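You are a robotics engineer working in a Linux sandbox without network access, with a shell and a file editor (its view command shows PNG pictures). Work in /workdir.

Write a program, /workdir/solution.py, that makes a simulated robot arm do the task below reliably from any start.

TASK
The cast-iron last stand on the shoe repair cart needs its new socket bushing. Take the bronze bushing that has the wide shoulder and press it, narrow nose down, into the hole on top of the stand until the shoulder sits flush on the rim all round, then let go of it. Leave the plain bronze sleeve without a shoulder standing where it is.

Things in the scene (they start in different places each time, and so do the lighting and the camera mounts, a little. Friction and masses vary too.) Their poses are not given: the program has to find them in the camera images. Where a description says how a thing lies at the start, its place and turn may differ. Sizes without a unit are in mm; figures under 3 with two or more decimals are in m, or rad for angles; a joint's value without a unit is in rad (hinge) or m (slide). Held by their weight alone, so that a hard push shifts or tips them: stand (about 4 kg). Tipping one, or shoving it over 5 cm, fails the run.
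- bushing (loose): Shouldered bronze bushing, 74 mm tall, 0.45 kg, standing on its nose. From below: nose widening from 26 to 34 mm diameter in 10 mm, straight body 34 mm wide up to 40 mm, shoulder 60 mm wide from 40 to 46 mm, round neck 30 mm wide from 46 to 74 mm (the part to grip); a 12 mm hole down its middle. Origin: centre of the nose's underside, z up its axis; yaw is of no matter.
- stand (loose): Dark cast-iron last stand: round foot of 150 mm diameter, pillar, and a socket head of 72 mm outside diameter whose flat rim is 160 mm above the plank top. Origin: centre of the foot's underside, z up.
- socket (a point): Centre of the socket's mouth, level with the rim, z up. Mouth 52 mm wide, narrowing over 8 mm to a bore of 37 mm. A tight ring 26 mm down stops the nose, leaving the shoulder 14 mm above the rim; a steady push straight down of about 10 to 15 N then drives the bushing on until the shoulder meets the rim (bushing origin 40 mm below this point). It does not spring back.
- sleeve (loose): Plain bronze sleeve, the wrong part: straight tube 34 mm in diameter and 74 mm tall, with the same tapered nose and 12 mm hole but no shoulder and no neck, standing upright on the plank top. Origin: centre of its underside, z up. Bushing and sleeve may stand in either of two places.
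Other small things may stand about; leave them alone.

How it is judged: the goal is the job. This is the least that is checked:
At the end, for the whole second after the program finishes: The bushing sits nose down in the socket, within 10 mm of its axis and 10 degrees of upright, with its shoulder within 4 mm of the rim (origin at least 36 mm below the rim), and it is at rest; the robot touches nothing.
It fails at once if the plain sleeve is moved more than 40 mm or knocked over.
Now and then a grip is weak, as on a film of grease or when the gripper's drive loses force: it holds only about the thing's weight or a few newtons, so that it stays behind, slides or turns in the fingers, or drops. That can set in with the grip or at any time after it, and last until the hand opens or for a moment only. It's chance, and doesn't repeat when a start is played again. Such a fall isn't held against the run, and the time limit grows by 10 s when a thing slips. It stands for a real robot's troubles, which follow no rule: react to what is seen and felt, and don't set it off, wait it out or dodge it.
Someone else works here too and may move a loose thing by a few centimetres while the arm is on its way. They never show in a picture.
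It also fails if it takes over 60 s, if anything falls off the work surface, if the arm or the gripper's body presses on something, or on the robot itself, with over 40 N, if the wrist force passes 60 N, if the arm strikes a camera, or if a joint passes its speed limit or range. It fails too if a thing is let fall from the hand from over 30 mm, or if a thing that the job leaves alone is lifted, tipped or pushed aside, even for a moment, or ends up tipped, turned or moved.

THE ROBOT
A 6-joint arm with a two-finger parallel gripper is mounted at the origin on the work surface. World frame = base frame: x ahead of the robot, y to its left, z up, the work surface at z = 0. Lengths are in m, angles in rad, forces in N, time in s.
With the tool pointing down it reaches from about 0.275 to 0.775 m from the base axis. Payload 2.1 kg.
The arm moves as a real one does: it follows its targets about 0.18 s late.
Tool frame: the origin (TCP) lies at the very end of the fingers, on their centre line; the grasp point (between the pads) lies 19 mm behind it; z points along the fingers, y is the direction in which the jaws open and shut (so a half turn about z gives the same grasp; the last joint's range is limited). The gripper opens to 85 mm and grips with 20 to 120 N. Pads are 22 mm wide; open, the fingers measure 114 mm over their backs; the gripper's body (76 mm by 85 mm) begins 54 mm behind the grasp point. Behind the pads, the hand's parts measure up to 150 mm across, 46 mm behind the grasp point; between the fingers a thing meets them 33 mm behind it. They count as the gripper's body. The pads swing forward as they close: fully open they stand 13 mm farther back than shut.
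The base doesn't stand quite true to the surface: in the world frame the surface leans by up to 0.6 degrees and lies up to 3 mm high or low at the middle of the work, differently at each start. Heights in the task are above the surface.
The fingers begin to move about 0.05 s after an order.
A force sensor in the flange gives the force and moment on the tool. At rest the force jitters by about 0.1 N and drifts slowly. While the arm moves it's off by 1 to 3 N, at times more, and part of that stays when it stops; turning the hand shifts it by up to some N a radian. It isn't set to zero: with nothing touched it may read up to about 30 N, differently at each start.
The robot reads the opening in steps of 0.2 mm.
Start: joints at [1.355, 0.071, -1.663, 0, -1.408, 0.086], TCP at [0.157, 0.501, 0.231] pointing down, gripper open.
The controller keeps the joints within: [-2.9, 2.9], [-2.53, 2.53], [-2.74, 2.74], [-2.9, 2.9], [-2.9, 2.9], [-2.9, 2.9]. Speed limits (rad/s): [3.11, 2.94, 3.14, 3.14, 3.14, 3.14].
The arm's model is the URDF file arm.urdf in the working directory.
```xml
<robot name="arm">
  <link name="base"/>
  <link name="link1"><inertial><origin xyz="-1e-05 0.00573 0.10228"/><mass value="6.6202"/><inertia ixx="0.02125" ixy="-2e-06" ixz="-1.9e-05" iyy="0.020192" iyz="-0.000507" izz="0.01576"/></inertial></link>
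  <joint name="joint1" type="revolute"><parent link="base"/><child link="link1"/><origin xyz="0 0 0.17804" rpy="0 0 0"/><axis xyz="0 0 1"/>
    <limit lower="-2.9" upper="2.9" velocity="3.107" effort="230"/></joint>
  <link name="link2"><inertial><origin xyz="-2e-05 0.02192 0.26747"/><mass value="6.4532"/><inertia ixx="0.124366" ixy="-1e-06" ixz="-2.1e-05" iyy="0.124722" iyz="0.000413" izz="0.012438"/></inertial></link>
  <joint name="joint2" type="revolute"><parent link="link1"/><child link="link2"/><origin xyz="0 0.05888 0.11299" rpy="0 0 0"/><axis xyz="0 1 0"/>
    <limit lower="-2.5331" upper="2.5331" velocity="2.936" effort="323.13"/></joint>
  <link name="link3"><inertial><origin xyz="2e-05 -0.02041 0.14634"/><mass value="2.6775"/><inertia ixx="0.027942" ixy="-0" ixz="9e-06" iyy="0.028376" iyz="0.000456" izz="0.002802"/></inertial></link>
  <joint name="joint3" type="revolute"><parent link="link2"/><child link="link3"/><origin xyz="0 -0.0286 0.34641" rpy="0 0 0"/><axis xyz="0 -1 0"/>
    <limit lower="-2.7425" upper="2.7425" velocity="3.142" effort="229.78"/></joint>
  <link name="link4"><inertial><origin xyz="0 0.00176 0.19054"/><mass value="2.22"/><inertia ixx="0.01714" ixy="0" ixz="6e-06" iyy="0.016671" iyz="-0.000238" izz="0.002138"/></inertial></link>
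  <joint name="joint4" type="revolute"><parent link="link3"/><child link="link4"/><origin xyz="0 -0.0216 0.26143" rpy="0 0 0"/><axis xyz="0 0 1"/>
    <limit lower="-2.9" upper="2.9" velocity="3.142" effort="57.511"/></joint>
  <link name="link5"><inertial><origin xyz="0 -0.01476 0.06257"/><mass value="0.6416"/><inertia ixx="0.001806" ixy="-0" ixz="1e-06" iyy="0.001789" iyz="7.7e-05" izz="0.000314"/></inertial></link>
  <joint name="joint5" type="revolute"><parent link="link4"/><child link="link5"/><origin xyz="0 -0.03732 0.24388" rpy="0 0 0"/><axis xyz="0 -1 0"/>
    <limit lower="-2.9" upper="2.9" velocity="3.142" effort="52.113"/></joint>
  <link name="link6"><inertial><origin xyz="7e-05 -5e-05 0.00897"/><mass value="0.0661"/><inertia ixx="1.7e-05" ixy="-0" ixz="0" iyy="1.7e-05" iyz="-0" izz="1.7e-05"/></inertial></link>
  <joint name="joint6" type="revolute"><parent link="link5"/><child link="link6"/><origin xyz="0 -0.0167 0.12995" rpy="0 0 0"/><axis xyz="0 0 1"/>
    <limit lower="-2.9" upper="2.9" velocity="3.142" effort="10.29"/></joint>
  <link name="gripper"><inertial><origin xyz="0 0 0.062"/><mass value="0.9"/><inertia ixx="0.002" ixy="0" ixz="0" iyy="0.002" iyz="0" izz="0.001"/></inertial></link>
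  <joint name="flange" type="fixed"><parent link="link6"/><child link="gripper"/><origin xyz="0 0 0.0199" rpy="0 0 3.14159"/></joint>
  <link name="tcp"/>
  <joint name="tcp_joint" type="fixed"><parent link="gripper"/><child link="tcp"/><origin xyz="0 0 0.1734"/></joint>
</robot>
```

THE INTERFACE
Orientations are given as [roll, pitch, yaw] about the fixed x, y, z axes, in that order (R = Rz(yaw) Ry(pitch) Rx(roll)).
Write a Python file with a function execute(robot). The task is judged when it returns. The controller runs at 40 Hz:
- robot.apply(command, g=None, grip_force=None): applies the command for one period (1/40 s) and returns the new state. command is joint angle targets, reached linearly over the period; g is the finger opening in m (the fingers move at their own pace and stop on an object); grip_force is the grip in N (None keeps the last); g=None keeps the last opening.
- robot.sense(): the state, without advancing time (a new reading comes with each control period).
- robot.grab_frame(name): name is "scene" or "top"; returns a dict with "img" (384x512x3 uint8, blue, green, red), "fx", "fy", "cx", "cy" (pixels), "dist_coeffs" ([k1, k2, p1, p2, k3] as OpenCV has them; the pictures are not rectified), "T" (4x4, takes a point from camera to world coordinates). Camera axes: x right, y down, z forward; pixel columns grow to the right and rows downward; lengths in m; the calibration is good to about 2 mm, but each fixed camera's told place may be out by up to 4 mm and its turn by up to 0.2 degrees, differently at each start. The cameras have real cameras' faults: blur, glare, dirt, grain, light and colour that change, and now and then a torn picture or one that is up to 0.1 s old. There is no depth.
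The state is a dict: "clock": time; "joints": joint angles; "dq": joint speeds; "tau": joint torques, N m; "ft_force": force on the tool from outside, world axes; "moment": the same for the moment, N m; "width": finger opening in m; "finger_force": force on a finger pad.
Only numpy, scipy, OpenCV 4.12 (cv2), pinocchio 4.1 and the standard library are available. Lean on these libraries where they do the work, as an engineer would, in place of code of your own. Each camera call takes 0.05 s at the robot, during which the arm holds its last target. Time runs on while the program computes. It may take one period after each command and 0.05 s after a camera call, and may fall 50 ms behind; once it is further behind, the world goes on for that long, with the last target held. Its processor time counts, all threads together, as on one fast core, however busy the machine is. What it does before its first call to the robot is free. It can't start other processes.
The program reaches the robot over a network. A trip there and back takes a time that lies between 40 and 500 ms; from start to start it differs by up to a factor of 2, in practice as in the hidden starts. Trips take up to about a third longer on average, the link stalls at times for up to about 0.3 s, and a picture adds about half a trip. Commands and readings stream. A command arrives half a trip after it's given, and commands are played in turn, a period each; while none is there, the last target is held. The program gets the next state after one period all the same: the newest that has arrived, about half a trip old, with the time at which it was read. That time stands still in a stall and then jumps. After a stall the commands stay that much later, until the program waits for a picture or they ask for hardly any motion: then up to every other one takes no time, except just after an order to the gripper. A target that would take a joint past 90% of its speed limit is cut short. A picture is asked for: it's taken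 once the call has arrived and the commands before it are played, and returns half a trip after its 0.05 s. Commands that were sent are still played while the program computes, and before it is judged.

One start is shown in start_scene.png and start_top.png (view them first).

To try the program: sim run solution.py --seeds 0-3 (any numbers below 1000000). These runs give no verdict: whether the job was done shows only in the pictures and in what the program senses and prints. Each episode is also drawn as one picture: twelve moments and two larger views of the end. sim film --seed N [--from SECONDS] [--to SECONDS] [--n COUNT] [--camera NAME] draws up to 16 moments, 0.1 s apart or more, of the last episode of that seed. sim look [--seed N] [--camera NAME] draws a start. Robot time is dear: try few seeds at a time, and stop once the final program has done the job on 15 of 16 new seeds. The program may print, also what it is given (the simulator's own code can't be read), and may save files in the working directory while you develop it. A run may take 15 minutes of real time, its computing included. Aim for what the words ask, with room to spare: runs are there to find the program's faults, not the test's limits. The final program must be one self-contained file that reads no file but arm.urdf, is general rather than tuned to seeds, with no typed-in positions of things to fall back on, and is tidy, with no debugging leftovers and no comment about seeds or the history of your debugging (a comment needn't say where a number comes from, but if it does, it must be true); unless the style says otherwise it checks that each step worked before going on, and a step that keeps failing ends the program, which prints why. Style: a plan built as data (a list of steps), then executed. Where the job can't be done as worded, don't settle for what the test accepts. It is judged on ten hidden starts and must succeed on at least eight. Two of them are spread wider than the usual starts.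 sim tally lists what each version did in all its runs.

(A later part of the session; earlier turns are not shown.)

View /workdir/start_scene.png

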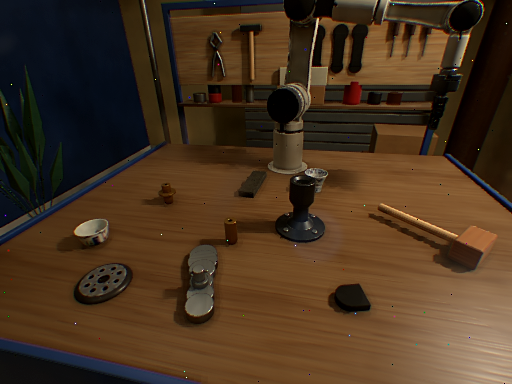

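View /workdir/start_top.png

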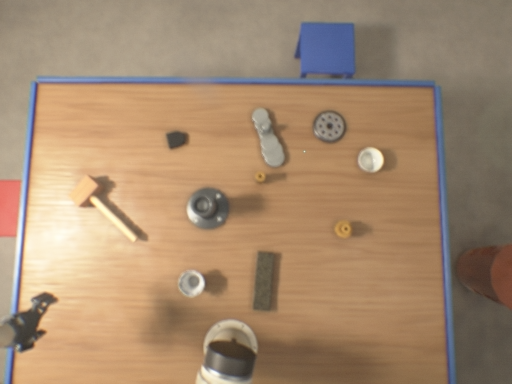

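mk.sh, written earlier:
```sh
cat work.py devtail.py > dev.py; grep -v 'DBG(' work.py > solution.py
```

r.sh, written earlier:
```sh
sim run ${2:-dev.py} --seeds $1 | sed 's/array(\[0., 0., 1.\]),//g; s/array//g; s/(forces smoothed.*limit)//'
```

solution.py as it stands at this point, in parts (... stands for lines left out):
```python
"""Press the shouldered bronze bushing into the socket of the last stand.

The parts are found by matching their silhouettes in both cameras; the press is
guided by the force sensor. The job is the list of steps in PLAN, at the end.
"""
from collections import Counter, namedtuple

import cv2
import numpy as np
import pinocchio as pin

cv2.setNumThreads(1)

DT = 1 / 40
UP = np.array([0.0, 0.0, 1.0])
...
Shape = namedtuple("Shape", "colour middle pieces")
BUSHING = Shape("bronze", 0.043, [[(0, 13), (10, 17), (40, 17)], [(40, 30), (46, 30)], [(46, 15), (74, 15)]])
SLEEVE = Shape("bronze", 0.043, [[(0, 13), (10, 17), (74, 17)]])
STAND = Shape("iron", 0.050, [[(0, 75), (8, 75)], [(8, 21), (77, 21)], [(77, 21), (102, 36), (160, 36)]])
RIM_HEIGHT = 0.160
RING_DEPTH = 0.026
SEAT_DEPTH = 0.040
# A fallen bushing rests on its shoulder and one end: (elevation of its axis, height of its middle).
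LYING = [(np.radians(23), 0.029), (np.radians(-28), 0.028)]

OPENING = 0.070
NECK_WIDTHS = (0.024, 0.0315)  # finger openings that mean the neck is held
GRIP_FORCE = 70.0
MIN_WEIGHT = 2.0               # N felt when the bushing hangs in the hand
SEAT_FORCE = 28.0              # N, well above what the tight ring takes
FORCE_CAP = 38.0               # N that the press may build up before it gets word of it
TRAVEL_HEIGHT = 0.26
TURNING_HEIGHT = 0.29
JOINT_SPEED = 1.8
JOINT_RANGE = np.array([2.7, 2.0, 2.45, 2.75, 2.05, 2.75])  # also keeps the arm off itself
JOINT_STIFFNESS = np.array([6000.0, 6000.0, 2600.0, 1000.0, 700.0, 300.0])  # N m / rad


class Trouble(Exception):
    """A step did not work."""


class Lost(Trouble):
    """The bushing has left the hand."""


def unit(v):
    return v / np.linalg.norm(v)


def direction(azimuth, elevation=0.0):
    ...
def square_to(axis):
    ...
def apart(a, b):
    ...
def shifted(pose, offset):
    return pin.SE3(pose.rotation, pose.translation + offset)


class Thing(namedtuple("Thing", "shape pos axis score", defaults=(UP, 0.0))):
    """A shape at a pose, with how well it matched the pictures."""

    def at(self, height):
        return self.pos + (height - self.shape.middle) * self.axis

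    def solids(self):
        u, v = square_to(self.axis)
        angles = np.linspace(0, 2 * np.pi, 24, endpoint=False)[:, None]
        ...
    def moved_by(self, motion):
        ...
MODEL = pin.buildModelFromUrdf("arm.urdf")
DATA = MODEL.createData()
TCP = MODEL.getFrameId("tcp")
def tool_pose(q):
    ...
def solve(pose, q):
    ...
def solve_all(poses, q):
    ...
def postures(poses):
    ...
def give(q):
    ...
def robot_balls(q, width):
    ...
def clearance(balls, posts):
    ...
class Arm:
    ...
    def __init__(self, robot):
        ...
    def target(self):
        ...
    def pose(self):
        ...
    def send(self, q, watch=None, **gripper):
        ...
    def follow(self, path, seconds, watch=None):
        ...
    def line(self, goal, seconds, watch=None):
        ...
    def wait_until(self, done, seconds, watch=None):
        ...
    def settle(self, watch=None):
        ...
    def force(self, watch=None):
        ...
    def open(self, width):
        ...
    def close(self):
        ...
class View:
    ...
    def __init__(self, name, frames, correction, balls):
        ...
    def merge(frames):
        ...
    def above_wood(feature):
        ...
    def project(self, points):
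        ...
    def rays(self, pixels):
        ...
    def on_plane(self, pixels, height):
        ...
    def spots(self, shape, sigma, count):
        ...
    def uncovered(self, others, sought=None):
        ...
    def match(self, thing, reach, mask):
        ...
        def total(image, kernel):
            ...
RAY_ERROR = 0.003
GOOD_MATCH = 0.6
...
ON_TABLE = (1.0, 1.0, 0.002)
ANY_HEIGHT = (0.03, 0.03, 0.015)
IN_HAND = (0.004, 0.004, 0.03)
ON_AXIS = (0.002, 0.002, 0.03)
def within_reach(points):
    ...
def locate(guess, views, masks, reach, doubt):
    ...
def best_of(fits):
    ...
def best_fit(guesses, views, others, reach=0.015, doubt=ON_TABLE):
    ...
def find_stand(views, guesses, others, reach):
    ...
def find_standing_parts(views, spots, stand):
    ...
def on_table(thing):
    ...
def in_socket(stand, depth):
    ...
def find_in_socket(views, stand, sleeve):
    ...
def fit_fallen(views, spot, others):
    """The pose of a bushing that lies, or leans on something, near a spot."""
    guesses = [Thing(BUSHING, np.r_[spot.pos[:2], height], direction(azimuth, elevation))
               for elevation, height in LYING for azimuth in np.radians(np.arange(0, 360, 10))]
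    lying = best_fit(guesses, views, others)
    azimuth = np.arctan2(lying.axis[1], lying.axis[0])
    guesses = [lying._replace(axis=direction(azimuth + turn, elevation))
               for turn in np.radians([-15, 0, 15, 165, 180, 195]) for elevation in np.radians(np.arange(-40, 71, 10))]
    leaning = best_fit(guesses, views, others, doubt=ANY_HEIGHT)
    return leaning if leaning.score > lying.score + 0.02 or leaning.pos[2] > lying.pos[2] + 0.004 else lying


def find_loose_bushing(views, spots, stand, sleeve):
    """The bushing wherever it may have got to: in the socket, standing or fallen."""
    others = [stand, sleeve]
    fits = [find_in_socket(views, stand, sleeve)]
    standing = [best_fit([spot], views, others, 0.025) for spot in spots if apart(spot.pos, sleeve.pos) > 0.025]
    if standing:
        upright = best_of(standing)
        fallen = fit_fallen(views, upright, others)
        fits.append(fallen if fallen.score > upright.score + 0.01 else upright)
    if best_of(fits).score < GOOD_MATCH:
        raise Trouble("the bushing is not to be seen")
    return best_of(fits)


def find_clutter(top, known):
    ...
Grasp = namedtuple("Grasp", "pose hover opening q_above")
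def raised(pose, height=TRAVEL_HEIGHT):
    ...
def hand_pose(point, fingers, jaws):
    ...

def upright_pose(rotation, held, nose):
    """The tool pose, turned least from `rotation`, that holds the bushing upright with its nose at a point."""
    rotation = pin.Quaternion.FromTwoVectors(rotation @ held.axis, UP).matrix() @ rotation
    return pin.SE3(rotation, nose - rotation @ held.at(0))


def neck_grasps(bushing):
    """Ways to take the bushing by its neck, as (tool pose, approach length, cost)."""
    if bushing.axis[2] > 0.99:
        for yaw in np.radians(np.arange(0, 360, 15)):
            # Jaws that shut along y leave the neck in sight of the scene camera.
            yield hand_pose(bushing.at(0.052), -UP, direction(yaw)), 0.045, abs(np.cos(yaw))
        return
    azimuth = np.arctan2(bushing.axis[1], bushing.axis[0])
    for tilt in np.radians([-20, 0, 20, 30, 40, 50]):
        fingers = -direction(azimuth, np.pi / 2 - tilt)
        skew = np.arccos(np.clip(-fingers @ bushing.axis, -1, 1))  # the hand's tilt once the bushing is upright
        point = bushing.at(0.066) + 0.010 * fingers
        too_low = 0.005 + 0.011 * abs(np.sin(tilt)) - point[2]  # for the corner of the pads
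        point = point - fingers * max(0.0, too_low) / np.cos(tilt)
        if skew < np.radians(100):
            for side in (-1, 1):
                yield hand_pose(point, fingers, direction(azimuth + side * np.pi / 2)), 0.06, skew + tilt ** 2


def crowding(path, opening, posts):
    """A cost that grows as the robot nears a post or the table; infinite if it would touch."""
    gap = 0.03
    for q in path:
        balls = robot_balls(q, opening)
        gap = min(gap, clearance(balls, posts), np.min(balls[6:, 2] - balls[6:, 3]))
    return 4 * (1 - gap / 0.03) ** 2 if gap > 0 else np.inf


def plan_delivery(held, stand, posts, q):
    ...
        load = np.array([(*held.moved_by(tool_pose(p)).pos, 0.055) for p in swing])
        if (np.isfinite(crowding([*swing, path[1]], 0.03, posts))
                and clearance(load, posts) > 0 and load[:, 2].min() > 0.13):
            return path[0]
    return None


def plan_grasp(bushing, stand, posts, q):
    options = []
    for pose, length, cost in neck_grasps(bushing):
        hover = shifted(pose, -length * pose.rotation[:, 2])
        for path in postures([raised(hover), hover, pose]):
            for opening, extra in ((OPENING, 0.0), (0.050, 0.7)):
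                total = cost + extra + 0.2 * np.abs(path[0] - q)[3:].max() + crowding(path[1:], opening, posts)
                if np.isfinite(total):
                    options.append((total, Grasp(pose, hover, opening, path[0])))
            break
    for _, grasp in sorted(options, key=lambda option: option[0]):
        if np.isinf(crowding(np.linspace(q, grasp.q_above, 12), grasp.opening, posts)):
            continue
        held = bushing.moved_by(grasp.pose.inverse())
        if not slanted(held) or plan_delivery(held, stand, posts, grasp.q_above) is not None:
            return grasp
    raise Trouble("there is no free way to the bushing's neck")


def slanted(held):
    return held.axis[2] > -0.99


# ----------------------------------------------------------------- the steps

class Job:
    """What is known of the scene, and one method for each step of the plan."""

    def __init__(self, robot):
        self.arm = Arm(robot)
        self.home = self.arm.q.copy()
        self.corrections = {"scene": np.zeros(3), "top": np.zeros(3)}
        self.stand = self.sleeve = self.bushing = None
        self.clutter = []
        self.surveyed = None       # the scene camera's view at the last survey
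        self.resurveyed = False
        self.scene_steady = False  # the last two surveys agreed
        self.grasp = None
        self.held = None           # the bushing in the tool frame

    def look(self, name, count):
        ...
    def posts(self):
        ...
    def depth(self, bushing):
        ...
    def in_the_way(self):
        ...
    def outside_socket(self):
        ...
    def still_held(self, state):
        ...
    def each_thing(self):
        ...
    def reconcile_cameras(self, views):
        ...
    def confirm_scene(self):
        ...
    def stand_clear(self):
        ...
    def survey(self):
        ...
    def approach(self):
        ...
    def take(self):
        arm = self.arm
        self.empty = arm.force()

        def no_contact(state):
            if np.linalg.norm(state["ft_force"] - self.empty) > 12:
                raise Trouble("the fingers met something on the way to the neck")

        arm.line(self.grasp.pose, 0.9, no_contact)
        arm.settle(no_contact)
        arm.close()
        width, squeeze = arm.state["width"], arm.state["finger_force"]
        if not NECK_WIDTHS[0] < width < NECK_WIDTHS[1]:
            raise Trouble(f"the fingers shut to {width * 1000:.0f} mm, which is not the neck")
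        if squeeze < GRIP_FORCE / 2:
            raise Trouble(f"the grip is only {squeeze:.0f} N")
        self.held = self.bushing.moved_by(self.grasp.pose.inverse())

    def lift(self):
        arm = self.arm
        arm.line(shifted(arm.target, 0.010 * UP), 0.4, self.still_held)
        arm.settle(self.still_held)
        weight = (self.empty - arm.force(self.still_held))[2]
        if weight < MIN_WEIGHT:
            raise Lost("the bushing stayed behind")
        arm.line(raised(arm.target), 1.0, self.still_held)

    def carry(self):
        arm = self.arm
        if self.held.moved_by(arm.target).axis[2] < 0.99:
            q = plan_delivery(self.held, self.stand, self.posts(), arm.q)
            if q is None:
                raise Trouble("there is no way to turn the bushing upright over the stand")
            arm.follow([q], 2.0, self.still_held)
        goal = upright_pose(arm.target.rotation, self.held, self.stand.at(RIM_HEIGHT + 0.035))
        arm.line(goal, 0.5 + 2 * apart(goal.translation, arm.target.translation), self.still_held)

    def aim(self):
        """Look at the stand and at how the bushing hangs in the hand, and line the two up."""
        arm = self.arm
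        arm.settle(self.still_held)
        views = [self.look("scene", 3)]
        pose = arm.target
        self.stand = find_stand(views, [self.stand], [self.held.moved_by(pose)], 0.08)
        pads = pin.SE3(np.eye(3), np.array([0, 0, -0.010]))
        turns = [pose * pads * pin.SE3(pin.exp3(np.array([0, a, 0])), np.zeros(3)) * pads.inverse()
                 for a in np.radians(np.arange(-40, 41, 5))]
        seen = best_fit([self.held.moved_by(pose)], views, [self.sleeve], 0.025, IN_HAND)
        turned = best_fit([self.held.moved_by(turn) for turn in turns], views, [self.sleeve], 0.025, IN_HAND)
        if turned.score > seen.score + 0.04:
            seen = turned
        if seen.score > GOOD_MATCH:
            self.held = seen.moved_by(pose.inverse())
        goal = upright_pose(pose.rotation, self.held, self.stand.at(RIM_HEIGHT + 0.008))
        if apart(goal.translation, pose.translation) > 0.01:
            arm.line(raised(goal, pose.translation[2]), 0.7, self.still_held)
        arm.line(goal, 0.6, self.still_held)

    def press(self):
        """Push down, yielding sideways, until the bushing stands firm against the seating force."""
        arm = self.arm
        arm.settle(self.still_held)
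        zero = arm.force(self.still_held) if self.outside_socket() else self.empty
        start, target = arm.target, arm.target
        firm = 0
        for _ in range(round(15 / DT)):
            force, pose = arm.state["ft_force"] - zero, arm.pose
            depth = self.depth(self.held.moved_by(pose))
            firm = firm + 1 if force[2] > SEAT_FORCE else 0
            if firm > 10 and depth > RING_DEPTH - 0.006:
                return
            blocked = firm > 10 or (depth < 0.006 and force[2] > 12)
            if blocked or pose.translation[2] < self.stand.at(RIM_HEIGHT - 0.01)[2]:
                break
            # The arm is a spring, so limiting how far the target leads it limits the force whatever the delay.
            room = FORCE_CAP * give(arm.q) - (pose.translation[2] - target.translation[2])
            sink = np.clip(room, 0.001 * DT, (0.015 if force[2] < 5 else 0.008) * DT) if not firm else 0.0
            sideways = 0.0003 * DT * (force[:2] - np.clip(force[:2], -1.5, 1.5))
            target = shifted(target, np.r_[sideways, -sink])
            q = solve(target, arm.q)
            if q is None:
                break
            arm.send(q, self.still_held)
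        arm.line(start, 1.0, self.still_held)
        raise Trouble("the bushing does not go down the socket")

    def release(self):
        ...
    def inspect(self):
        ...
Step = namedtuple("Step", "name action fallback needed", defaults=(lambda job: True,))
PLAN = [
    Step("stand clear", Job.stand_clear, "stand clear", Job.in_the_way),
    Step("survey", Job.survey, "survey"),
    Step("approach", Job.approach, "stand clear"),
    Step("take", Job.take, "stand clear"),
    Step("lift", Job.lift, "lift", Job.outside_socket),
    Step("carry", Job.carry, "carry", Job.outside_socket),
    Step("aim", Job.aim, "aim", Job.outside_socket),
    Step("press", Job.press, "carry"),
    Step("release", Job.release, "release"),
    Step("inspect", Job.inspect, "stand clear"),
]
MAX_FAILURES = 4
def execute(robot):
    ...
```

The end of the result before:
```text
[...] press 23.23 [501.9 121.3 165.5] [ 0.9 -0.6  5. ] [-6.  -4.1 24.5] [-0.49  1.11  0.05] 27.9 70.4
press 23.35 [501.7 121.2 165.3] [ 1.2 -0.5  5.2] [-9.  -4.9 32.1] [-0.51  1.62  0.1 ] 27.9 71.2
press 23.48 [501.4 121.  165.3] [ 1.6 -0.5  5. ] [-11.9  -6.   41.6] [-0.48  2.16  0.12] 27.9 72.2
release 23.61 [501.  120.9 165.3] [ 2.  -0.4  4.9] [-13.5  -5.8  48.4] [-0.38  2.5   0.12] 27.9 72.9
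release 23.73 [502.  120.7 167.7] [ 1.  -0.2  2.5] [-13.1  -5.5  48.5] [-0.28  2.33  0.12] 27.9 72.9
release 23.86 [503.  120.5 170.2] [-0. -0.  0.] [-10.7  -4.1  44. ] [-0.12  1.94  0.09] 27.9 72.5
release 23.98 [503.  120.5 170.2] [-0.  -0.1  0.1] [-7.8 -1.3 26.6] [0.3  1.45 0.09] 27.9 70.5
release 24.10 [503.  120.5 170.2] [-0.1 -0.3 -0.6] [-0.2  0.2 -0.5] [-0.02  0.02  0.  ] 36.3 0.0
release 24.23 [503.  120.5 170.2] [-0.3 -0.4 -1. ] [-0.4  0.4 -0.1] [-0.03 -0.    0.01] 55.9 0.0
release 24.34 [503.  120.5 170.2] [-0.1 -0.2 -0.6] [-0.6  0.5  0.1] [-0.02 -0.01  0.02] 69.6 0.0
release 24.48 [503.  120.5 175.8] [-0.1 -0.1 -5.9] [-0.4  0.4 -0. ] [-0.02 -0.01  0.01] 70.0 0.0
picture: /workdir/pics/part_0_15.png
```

```bash
cd /workdir; cat > ed.py <<'E'
s=open('work.py').read()
def rep(a,b):
    global s
    assert s.count(a)==1,(a,s.count(a)); s=s.replace(a,b)
def span(a,b,new):
    global s
    i=s.index(a); j=s.index(b,i); s=s[:i]+new+s[j:]
def save(): open('work.py','w').write(s)
E
python3 - <<'E'
from ed import *
rep("SEAT_FORCE = 28.0","SEAT_FORCE = 25.0"); rep("FORCE_CAP = 38.0","FORCE_CAP = 32.0")
rep("round(15 / DT)","round(20 / DT)")
span("            sink = np.clip(room","            q = solve(target",'''            if not firm:
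                sink = np.clip(room, 0.001 * DT, (0.015 if force[2] < 5 else 0.007) * DT)
                push = force[:2] - np.clip(force[:2], -1.5, 1.5) if force[2] < 18 else np.zeros(2)
                target = shifted(target, np.r_[0.0003 * DT * push, -sink])
''')
rep('''        arm.settle(self.still_held)
        zero = arm.force(self.still_held) if self.outside_socket() else self.empty
''','''        zero = self.empty
        if self.outside_socket():
            arm.settle(self.still_held)
            zero = arm.force(self.still_held)
''')
rep('''        if turned.score > seen.score + 0.04:''','''        # A turn towards the camera hardly changes the outline, so it takes stronger evidence.
        side_on = abs(pose.rotation[:, 1] @ unit(seen.pos - views[0].eye))
        if turned.score > seen.score + 0.07 - 0.05 * side_on:''')
span("        width, squeeze = ","    def carry",'''        width = arm.state["width"]
        if not NECK_WIDTHS[0] < width < NECK_WIDTHS[1]:
            raise Trouble(f"the fingers shut to {width * 1000:.0f} mm, which is not the neck")
        self.held = self.bushing._replace(shape=BUSHING).moved_by(self.grasp.pose.inverse())

    def lift(self):
        """Take the bushing's weight, check that the grip bears it, and raise it."""
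        arm = self.arm
        arm.line(shifted(arm.target, 0.008 * UP), 0.35, self.still_held)
        arm.settle(self.still_held)
        weight, squeeze = (self.empty - arm.force(self.still_held))[2], arm.state["finger_force"]
        DBG("weight", weight, squeeze)
        if weight < MIN_WEIGHT or squeeze < 0.7 * GRIP_FORCE:
            raise Lost(f"the grip is weak: it squeezes with {squeeze:.0f} N and bears {weight:.1f} N")
        arm.line(raised(arm.target), 1.0, self.still_held)

''')
rep('"""The bushing has left the hand."""','"""The bushing has left the hand, or is about to."""')
rep('''        self.held = None  ''','''        self.empty = None          # the force reading with the hand empty
        self.held = None  ''')
rep("np.arange(-40, 71, 10)","np.arange(-40, 51, 10)")
span("def neck_grasps","def crowding",'''def straight_grasps(bushing):
    """Ways to take an upright bushing by its neck from above, as (tool pose, approach length, cost)."""
    for yaw in np.radians(np.arange(0, 360, 15)):
        # Jaws that shut along y leave the neck in sight of the scene camera.
        yield hand_pose(bushing.at(0.052), -UP, direction(yaw)), 0.045, abs(np.cos(yaw))


def slanted_grasps(bushing, azimuths, tilts):
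    """The same with the fingers across the neck, the hand tilted towards an azimuth and the jaws level."""
    for azimuth, tilt, side in product(azimuths, np.radians(tilts), (-1, 1)):
        fingers = -direction(azimuth, np.pi / 2 - tilt)
        skew = np.arccos(np.clip(-fingers @ bushing.axis, -1, 1))  # the hand's tilt once the bushing is upright
        point = bushing.at(0.066) + 0.010 * fingers
        too_low = 0.005 + 0.011 * abs(np.sin(tilt)) - point[2]  # for the corner of the pads
        point = point - fingers * max(0.0, too_low) / np.cos(tilt)
        if skew < np.radians(100):
            yield hand_pose(point, fingers, direction(azimuth + side * np.pi / 2)), 0.06, skew + tilt ** 2


''')
span("def plan_grasp","def slanted(held)",'''def best_grasp(candidates, bushing, stand, posts, q):
    """The cheapest candidate that the arm can reach and go on from, or None."""
    options = []
    for pose, length, cost in candidates:
        hover = shifted(pose, -length * pose.rotation[:, 2])
        path = next(postures([raised(hover), hover, pose]), None)
        if path is None:
            continue
        for opening, extra in ((OPENING, 0.0), (NARROW_OPENING, 0.7)):
            total = cost + extra + 0.2 * np.abs(path[0] - q)[3:].max() + crowding(path[1:], opening, posts)
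            if np.isfinite(total):
                options.append((total, Grasp(pose, hover, opening, path[0])))
    for _, grasp in sorted(options, key=lambda option: option[0]):
        if np.isinf(crowding(np.linspace(q, grasp.q_above, 12), grasp.opening, posts)):
            continue
        held = bushing.moved_by(grasp.pose.inverse())
        if bushing.upright or plan_delivery(held, stand, posts, grasp.q_above) is not None:
            return grasp
    return None


def plan_grasp(bushing, stand, posts, q):
    if bushing.upright:
        families = [straight_grasps(bushing), slanted_grasps(bushing, np.radians(np.arange(0, 360, 20)), [25, 40])]
    else:
        families = [slanted_grasps(bushing, [bushing.azimuth], [-20, 0, 20, 30, 40, 50])]
    for candidates in families:
        grasp = best_grasp(candidates, bushing, stand, posts, q)
        if grasp:
            return grasp
    raise Trouble("there is no free way to the bushing's neck")


''')
span("def slanted(held)","# ----------------------------------------------------------------- the steps","")
rep("OPENING = 0.070\n","OPENING = 0.070\nNARROW_OPENING = 0.050\n")
rep("from collections import Counter, namedtuple\n","from collections import Counter, namedtuple\nfrom itertools import product\n")
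rep('''    def at(self, height):''','''    @property
    def upright(self):
        return self.axis[2] > 0.99

    @property
    def azimuth(self):
        return np.arctan2(self.axis[1], self.axis[0])

    def at(self, height):''')
rep('''    azimuth = np.arctan2(lying.axis[1], lying.axis[0])
''',''); rep("direction(azimuth + turn","direction(lying.azimuth + turn")
rep('''        if self.held.moved_by(arm.target).axis[2] < 0.99:''','''        if self.held.axis[2] > -0.99:  # held at a slant''')
rep('''        fallen = fit_fallen(views, upright, others)
''','''        fallen = fit_fallen(views, upright, others)
        if apart(upright.pos, stand.pos) < 0.08:  # on the stand's foot
            upright = best_fit([upright], views, others, doubt=ANY_HEIGHT)
''')
save()
E
sed -i 's/%75+60/%20+94/' inject.py; sh mk.sh;  sh r.sh 16-20 drop.py | grep -v "confirm s"
```

```text
seed 16: ran (34.49 s, 2.65 s of it while the program computed)
  peaks : {'wrist_N': 14.69, 'joint_speed': 0.56}; upsets: ['bushing was moved 20 mm at 4.2 s']
  printed:
    2.2 survey (([0.6194, 0.0167, 0.0488]),  0.9026690121921611) (([ 0.3489, -0.2573,  0.0422]),  0.9649614919302352) (([ 0.5526, -0.1575,  0.0428]),  0.9684311551982328) {'scene': ([-0.0003, -0.0021,  0.0017]), 'top': ([ 0.0003,  0.0021, -0.0001])}
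    2.2 grasp [ 0.3489 -0.2573  0.0512] [-0. -0. -1.] [-0. -1.  0.] 0.07 [-0.5306 -0.2093 -1.8725 -0.     -1.4784 -0.5306]
    6.1 confirm bushing 0.952 0.9726 [ 0.0257 -0.0026 -0.    ]
    7.2 confirm bushing 0.952 0.9615 [ 0.0223 -0.0027 -0.    ]
    7.2 s, approach: the bushing is not seen where it was
    12.8 fallen [ 0.3635 -0.2647  0.0311] [-0.865  -0.3148  0.3907] 0.9099 [ 0.3675 -0.2626  0.0395] [-0.604  -0.2198  0.766 ] 0.958
    12.8 loose 0.2948 [0.97, 0.28, 0.33, 0.31, 0.28, 0.27, 0.31]
    12.8 survey (([0.6195, 0.017 , 0.0487]),  0.894815086004646) (([ 0.3699, -0.2613,  0.0424]),  0.9724871801027046) (([ 0.5528, -0.1576,  0.0431]),  0.965823813573476) {'scene': ([-0.0003, -0.0021,  0.0017]), 'top': ([ 0.0003,  0.0021, -0.0001])}
    12.8 grasp [ 0.3699 -0.2613  0.0514] [-0. -0. -1.] [-0. -1.  0.] 0.07 [-0.5146 -0.1512 -1.8216  0.     -1.4712 -0.5146]
    15.6 confirm bushing 0.9603 0.9626 [-0.0003 -0.0005  0.    ]
    18.4 weight 4.4923 62.741
    INJECT drop at [ 0.4371 -0.1878  0.257 ]
    20.9 s, aim: the bushing slipped out of the fingers
    27.6 fallen [ 0.5328 -0.0851  0.0276] [-0.5675 -0.6764 -0.4695] 0.9205 [ 0.5326 -0.0852  0.0261] [-0.5567 -0.6634 -0.5   ] 0.923
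    27.6 loose 0.2675 [0.82, 0.28, 0.34, 0.35, 0.34, 0.27, 0.34]
    27.6 survey (([0.62  , 0.0174, 0.0483]),  0.8962973229485649) (([ 0.5328, -0.0851,  0.0276]), ([-0.5675, -0.6764, -0.4695]), 0.920492171524771) (([ 0.5532, -0.1571,  0.0434]),  0.9683335163694959) {'scene': ([-0.0003, -0.0021,  0.0017]), 'top': ([ 0.0003,  0.0021, -0.0001])}
    27.6 s, approach: there is no free way to the bushing's neck
    30.3 fallen [ 0.5336 -0.0851  0.0278] [-0.5675 -0.6764 -0.4695] 0.9254 [ 0.5336 -0.0852  0.027 ] [-0.5567 -0.6634 -0.5   ] 0.929
    30.3 loose 0.2609 [0.82, 0.29, 0.41, 0.36, 0.36, 0.34, 0.26]
    30.3 survey (([0.6205, 0.0177, 0.0482]),  0.8975521497441765) (([ 0.5336, -0.0851,  0.0278]), ([-0.5675, -0.6764, -0.4695]), 0.9254118187153846) (([ 0.5529, -0.1576,  0.0432]),  0.9728822199746787) {'scene': ([-0.0003, -0.0021,  0.0017]), 'top': ([ 0.0003,  0.0021, -0.0001])}
    30.3 s, approach: there is no free way to the bushing's neck
    33.0 fallen [ 0.5333 -0.085   0.0276] [-0.5675 -0.6764 -0.4695] 0.9208 [ 0.5333 -0.0851  0.0264] [-0.5567 -0.6634 -0.5   ] 0.9232
    33.0 loose 0.3248 [0.82, 0.36, 0.24, 0.36, 0.4, 0.36, 0.33]
    33.0 survey (([0.6204, 0.0177, 0.048 ]),  0.8996492231958408) (([ 0.5333, -0.085 ,  0.0276]), ([-0.5675, -0.6764, -0.4695]), 0.9207919763816574) (([ 0.5533, -0.1572,  0.0435]),  0.9737945394797141) {'scene': ([-0.0003, -0.0021,  0.0017]), 'top': ([ 0.0003,  0.0021, -0.0001])}
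    33.0 s, approach: there is no free way to the bushing's neck
    Stopped: 'approach' failed 4 times; there is no free way to the bushing's neck.
    data/r11823657_722.pkl
seed 17: ran (52.63 s, 2.92 s of it while the program computed)
  peaks : {'wrist_N': 14.16, 'joint_speed': 0.56}
  printed:
    1.8 survey (([0.5141, 0.1033, 0.049 ]),  0.9034638145920911) (([ 0.4375, -0.0476,  0.0418]),  0.9490382046037029) (([ 0.5397, -0.3759,  0.0412]),  0.9465019721919385) {'scene': ([-0.0021,  0.0025,  0.0031]), 'top': ([ 0.0021, -0.0025, -0.    ])}
    1.8 grasp [ 0.4375 -0.0476  0.0508] [-0. -0. -1.] [-0. -1.  0.] 0.07 [-0.0051 -0.1895 -1.8555  0.     -1.4757 -0.0051]
    5.0 confirm bushing 0.9046 0.9209 [ 0.0001  0.0002 -0.    ]
    7.9 weight 4.8035 69.2295
    INJECT drop at [0.4767 0.0283 0.2536]
    10.3 s, aim: the bushing slipped out of the fingers
    16.3 fallen [0.494  0.7163 0.029 ] [ 0.9065 -0.1598  0.3907] 0.4279 [0.4962 0.7164 0.0291] [0.9962 0.0872 0.    ] 0.4666
    16.3 loose 0.7071 [0.17, 0.36, 0.38, 0.31, 0.37, 0.38, 0.3]
    16.3 survey (([0.5133, 0.1024, 0.049 ]),  0.899129977452668) (([0.5165, 0.1076, 0.1731]),  0.7071129388306248) (([ 0.5389, -0.3768,  0.0407]),  0.9465651830388695) {'scene': ([-0.0021,  0.0025,  0.0031]), 'top': ([ 0.0021, -0.0025, -0.    ])}
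    16.4 grasp [0.5165 0.1076 0.1821] [-0. -0. -1.] [-0. -1.  0.] 0.07 [ 0.2914  0.067  -1.6097  0.     -1.4649  0.2914]
    18.9 confirm bushing 0.6783 0.6631 [-0.0009 -0.0003  0.    ]
    20.7 s, take: the fingers shut to 49 mm, which is not the neck
    26.4 fallen [0.9025 0.0614 0.028 ] [ 0.1533 -0.8695 -0.4695] 0.4794 [0.8996 0.0555 0.0276] [ 0.133  -0.7544 -0.6428] 0.4672
    26.4 loose 0.7262 [0.18, 0.39, 0.37, 0.38, 0.34, 0.33, 0.27]
    26.4 survey (([0.5128, 0.1023, 0.0489]),  0.8910977221602574) (([0.5162, 0.1071, 0.1735]),  0.7261886163768373) (([ 0.5388, -0.3768,  0.0404]),  0.9491798000941961) {'scene': ([-0.0021,  0.0025,  0.0031]), 'top': ([ 0.0021, -0.0025, -0.    ])}
    26.4 grasp [0.5162 0.1071 0.1825] [-0. -0. -1.] [-0. -1.  0.] 0.07 [ 0.2906  0.0658 -1.611   0.     -1.4648  0.2906]
    28.9 confirm bushing 0.6952 0.6825 [ 0.0002 -0.0003 -0.    ]
    30.9 s, take: the fingers shut to 49 mm, which is not the neck
    36.5 fallen [0.9022 0.0635 0.028 ] [ 0.1533 -0.8695 -0.4695] 0.4827 [0.8992 0.0569 0.0275] [ 0.133  -0.7544 -0.6428] 0.4728
    36.5 loose 0.7004 [0.14, 0.42, 0.35, 0.37, 0.37, 0.32, 0.3]
    36.5 survey (([0.5128, 0.1023, 0.0489]),  0.8936311783668858) (([0.5165, 0.1067, 0.1737]),  0.7003932402232022) (([ 0.5385, -0.3768,  0.0402]),  0.9497868847236995) {'scene': ([-0.0021,  0.0025,  0.0031]), 'top': ([ 0.0021, -0.0025, -0.    ])}
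    36.6 grasp [0.5165 0.1067 0.1827] [-0. -0. -1.] [-0. -1.  0.] 0.07 [ 0.2899  0.0663 -1.6105  0.     -1.4649  0.2899]
    39.1 confirm bushing 0.6917 0.6968 [ 0.0005  0.     -0.    ]
    41.0 s, take: the fingers shut to 49 mm, which is not the neck
    46.7 fallen [0.4813 0.7058 0.029 ] [ 0.5917 -0.7051  0.3907] 0.4216 [0.4814 0.7071 0.0292] [ 0.5567 -0.6634  0.5   ] 0.4151
    46.7 loose 0.7136 [0.12, 0.35, 0.37, 0.37, 0.38, 0.34, 0.22]
    46.7 survey (([0.5128, 0.1022, 0.0489]),  0.8903032276972763) (([0.5166, 0.1066, 0.1736]),  0.7136245776112458) (([ 0.5387, -0.3769,  0.04  ]),  0.9481115534593714) {'scene': ([-0.0021,  0.0025,  0.0031]), 'top': ([ 0.0021, -0.0025, -0.    ])}
    46.7 grasp [0.5166 0.1066 0.1826] [-0. -0. -1.] [-0. -1.  0.] 0.07 [ 0.2895  0.0665 -1.6102  0.     -1.4649  0.2895]
    49.4 confirm bushing 0.688 0.6981 [ 0.0009 -0.0002 -0.    ]
    51.1 s, take: the fingers shut to 48 mm, which is not the neck
    Stopped: 'take' failed 4 times; the fingers shut to 48 mm, which is not the neck.
    data/r11687734_1521.pkl
seed 18: ran (47.92 s, 1.6 s of it while the program computed)
  peaks : {'wrist_N': 37.86, 'joint_speed': 0.57}; upsets: ['bushing was moved 35 mm at 4.6 s']
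  printed:
    2.0 survey (([0.5041, 0.2331, 0.0499]),  0.892066266394139) (([ 0.5783, -0.1794,  0.0432]),  0.9715532727028277) (([ 0.4689, -0.3762,  0.0422]),  0.941682542526434) {'scene': ([ 0.0001, -0.0002,  0.0009]), 'top': ([-0.0001,  0.0002, -0.0004])}
    2.0 grasp [ 0.5783 -0.1794  0.0522] [-0. -0. -1.] [-0. -1.  0.] 0.07 [-0.2258  0.2928 -1.3561 -0.     -1.4927 -0.2258]
    5.6 confirm bushing 0.945 0.8485 [ 0.0335  0.0159 -0.    ]
    6.5 confirm bushing 0.945 0.9239 [ 0.0344  0.0161 -0.    ]
    6.5 s, approach: the bushing is not seen where it was
    12.0 fallen [ 0.6095 -0.1629  0.0314] [ 0.7647  0.4415 -0.4695] 0.9151 [ 0.6069 -0.1635  0.047 ] [-0.5567 -0.3214  0.766 ] 0.9301
    12.0 loose 0.0003 [0.96, 0.31, 0.38, 0.27, 0.34, 0.32, 0.39]
    12.0 survey (([0.5041, 0.2335, 0.0501]),  0.8886044599482682) (([ 0.608 , -0.1631,  0.0436]),  0.9639711279815495) (([ 0.4683, -0.3766,  0.0424]),  0.9347424346675909) {'scene': ([ 0.0001, -0.0002,  0.0009]), 'top': ([-0.0001,  0.0002, -0.0004])}
    12.0 grasp [ 0.608  -0.1631  0.0526] [-0. -0. -1.] [-0. -1.  0.] 0.07 [-0.19    0.3647 -1.2683  0.     -1.5086 -0.19  ]
    14.9 confirm bushing 0.9293 0.8864 [ 0.0042  0.0001 -0.    ]
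    17.7 weight 4.1072 69.1742
    INJECT drop at [ 0.5865 -0.0792  0.2569]
    20.1 s, aim: the bushing slipped out of the fingers
    26.2 fallen [0.5519 0.2098 0.0313] [0.4603 0.7972 0.3907] 0.9055 [0.5539 0.2087 0.0386] [0.4698 0.8138 0.342 ] 0.9014
    26.2 loose 0.0064 [0.71, 0.4, 0.37, 0.29, 0.29, 0.29, -0.1]
    26.2 survey (([0.4779, 0.2315, 0.0454]),  0.6298692043672609) (([0.5539, 0.2087, 0.0386]), ([0.4698, 0.8138, 0.342 ]), 0.9013889973238585) (([ 0.4681, -0.3766,  0.0426]),  0.9367290145915548) {'scene': ([ 0.0001, -0.0002,  0.0009]), 'top': ([-0.0001,  0.0002, -0.0004])}
    26.2 grasp [0.563  0.2245 0.0371] [-0.171  -0.2962 -0.9397] [ 0.866 -0.5    0.   ] 0.05 [ 0.5558  0.6401 -0.9587 -0.1687 -1.8495 -0.5127]
    29.0 confirm bushing 0.8802 0.8707 [-0.001  0.001  0.   ]
    31.8 weight 3.956 68.8138
    32.7 deliver [ 0.0467 -0.1538 -1.9121  0.8942 -1.2818 -1.5752]
    36.8 aim [0.4849 0.2389 0.0454] 0.8723 [ 0.0005  0.0027 -0.0008] 0.7204 [-0.0449 -0.2549  0.9659] 0.8178
    43.5 seated 0.0344 [ -4.0803 -11.4795  37.3117] [ 0.0005 -0.0016 -0.0475]
    46.5 inspect 0.0032 0.9077 [-0.0001 -0.0006  0.1162] [0.4846 0.2387 0.0454]
    The bushing is seated and released.
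    data/r11656453_1413.pkl
seed 19: ran (37.18 s, 1.01 s of it while the program computed)
  peaks : {'wrist_N': 28.2, 'joint_speed': 0.57}
  printed:
    1.8 survey (([0.5371, 0.2145, 0.0511]),  0.8965794448251753) (([ 0.3989, -0.2236,  0.0433]),  0.9659715646877518) (([ 0.4623, -0.2766,  0.043 ]),  0.9568192277616379) {'scene': ([ 0.001 , -0.0003, -0.0006]), 'top': ([-0.001 ,  0.0003, -0.0004])}
    1.8 grasp [ 0.3989 -0.2236  0.0523] [-0. -0. -1.] [-0. -1.  0.] 0.07 [-0.4116 -0.1382 -1.8098  0.     -1.4699 -0.4116]
    5.5 confirm bushing 0.9366 0.9361 [-0.0011 -0.0003  0.    ]
    8.3 weight 4.935 69.087
    INJECT drop at [ 0.4034 -0.2108  0.2593]
    10.4 s, carry: the bushing slipped out of the fingers
    16.4 fallen [0.4855 0.0075 0.0273] [ 0.4415  0.7647 -0.4695] 0.8701 [0.4845 0.0069 0.0241] [ 0.383   0.6634 -0.6428] 0.8769
    16.4 loose 0.1058 [0.72, 0.41, 0.03, 0.3, 0.28, 0.29, 0.42]
    16.4 survey (([0.5371, 0.2146, 0.0518]),  0.9046780009652793) (([0.4855, 0.0075, 0.0273]), ([ 0.4415,  0.7647, -0.4695]), 0.8700593096597246) (([ 0.4621, -0.2769,  0.0426]),  0.9575600218987377) {'scene': ([ 0.001 , -0.0003, -0.0006]), 'top': ([-0.001 ,  0.0003, -0.0004])}
    16.4 grasp [0.4939 0.0222 0.0105] [-0.25  -0.433 -0.866] [ 0.866 -0.5    0.   ] 0.07 [ 0.3775  0.3471 -1.4103 -0.3242 -1.7973 -0.6764]
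    19.3 confirm bushing 0.7981 0.8371 [-0.0047  0.0035  0.    ]
    22.1 weight 5.0858 69.0056
    23.0 deliver [-0.1592  0.5457 -1.5181  1.3766 -1.8461 -2.0967]
    26.9 aim [0.536  0.212  0.0518] 0.8455 [-0.0002 -0.001  -0.0023] 0.9019 [-0.  0.  1.] 0.9019
    33.0 seated 0.0379 [-5.0585 -4.0456 30.8145] [-0.0001 -0.0015 -0.0514]
    35.7 inspect 0.0 0.8662 [-0.0001 -0.0004  0.113 ] [0.5348 0.2122 0.0518]
    The bushing is seated and released.
    data/r11836764_1163.pkl
seed 20: ran (59.47 s, 2.21 s of it while the program computed)
  peaks : {'wrist_N': 31.93, 'joint_speed': 0.57}; upsets: ['bushing was moved 26 mm at 4.0 s']
  printed:
    2.0 survey (([0.542 , 0.1495, 0.0495]),  0.9041777543627805) (([ 0.4137, -0.216 ,  0.0431]),  0.8583346834312569) (([ 0.5126, -0.3345,  0.0428]),  0.8846193863232547) {'scene': ([ 0.0006, -0.0021,  0.0008]), 'top': ([-0.0005,  0.0018, -0.0005])}
    2.0 grasp [ 0.4137 -0.216   0.0521] [-0. -0. -1.] [-0. -1.  0.] 0.07 [-0.3838 -0.1103 -1.7844  0.     -1.4675 -0.3838]
    5.8 confirm bushing 0.7373 0.721 [-0.0219  0.0149  0.    ]
    6.8 confirm bushing 0.7373 0.7204 [-0.0219  0.0149  0.    ]
    6.8 s, approach: the bushing is not seen where it was
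    12.4 fallen [ 0.3856 -0.2053  0.0316] [-0.5675 -0.6764 -0.4695] 0.8016 [ 0.3928 -0.2     0.0477] [0.5265 0.3687 0.766 ] 0.8415
    12.4 loose 0.2053 [0.85, 0.36, 0.3, 0.27, 0.26, 0.19, 0.14]
    12.4 survey (([0.541 , 0.1495, 0.0492]),  0.9060953432353072) (([ 0.3919, -0.201 ,  0.0432]),  0.8542708630198003) (([ 0.5125, -0.3342,  0.043 ]),  0.883883814986091) {'scene': ([ 0.0006, -0.0021,  0.0008]), 'top': ([-0.0005,  0.0018, -0.0005])}
    12.4 grasp [ 0.3919 -0.201   0.0522] [-0. -0. -1.] [-0. -1.  0.] 0.07 [-0.3707 -0.1886 -1.8546  0.     -1.4756 -0.3707]
    15.2 confirm bushing 0.723 0.7446 [-0.0005 -0.0002  0.    ]
    18.1 weight 5.1741 69.2082
    INJECT drop at [ 0.4447 -0.081   0.2565]
    20.7 s, aim: the bushing slipped out of the fingers
    26.9 fallen [0.498  0.036  0.0293] [-0.4603 -0.7972  0.3907] 0.8456 [0.4985 0.036  0.0304] [-0.4698 -0.8138  0.342 ] 0.8462
    26.9 loose 0.2663 [0.61, 0.34, 0.17, 0.16, 0.27, 0.3, 0.31]
    26.9 survey (([0.5416, 0.1504, 0.049 ]),  0.8820892047820004) (([0.498 , 0.036 , 0.0293]), ([-0.4603, -0.7972,  0.3907]), 0.8456002336941175) (([ 0.5135, -0.335 ,  0.043 ]),  0.9046054359525233) {'scene': ([ 0.0006, -0.0021,  0.0008]), 'top': ([-0.0005,  0.0018, -0.0005])}
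    26.9 grasp [0.4891 0.0207 0.0289] [ 0.171   0.2962 -0.9397] [ 0.866 -0.5    0.   ] 0.07 [-0.1177 -0.2024 -1.8709  0.3285 -1.3428 -1.2187]
    30.4 confirm bushing 0.7289 0.7798 [ 0.0012  0.0006 -0.    ]
    31.3 confirm bushing 0.7289 0.7805 [ 0.0012  0.0005 -0.    ]
    31.3 s, approach: the sleeve is not seen where it was
    37.2 fallen [0.4973 0.0363 0.0294] [-0.4603 -0.7972  0.3907] 0.8545 [0.4973 0.0362 0.0305] [-0.4698 -0.8138  0.342 ] 0.8511
    37.2 loose 0.1942 [0.64, 0.36, 0.29, 0.4, 0.25, 0.21, 0.24]
    37.2 survey (([0.5416, 0.1507, 0.0489]),  0.8872401092010156) (([0.4973, 0.0363, 0.0294]), ([-0.4603, -0.7972,  0.3907]), 0.8544852889230492) (([ 0.5127, -0.3345,  0.0431]),  0.8830942484412244) {'scene': ([ 0.0006, -0.0021,  0.0008]), 'top': ([-0.0005,  0.0018, -0.0005])}
    37.2 grasp [0.4884 0.0209 0.029 ] [ 0.171   0.2962 -0.9397] [ 0.866 -0.5    0.   ] 0.07 [-0.1173 -0.2048 -1.8729  0.3284 -1.343  -1.2182]
    40.5 confirm bushing 0.7491 0.7832 [ 0.0053 -0.0011 -0.    ]
    43.5 weight 4.677 69.1374
    44.5 deliver [ 0.6955  0.3852 -1.4563 -0.6991 -1.74   -1.012 ]
    48.5 aim [0.5433 0.1482 0.0489] 0.8411 [-0.0003 -0.0032 -0.0033] 0.8802 [-0. -0.  1.] 0.8802
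    55.0 seated 0.038 [-9.8584  4.2326 33.6173] [-0.0012  0.0011 -0.0513]
    57.9 inspect 0.0016 0.9153 [-0.      0.      0.1146] [0.5428 0.1483 0.0489]
    The bushing is seated and released.
    data/r11676639_1687.pkl
seed 16 drawn, picture: /workdir/pics/film_28_16.png
seed 17 drawn, picture: /workdir/pics/film_28_17.png
seed 18 drawn, picture: /workdir/pics/film_28_18.png
seed 19 drawn, picture: /workdir/pics/film_28_19.png
seed 20 drawn, picture: /workdir/pics/film_28_20.png
5 run
```

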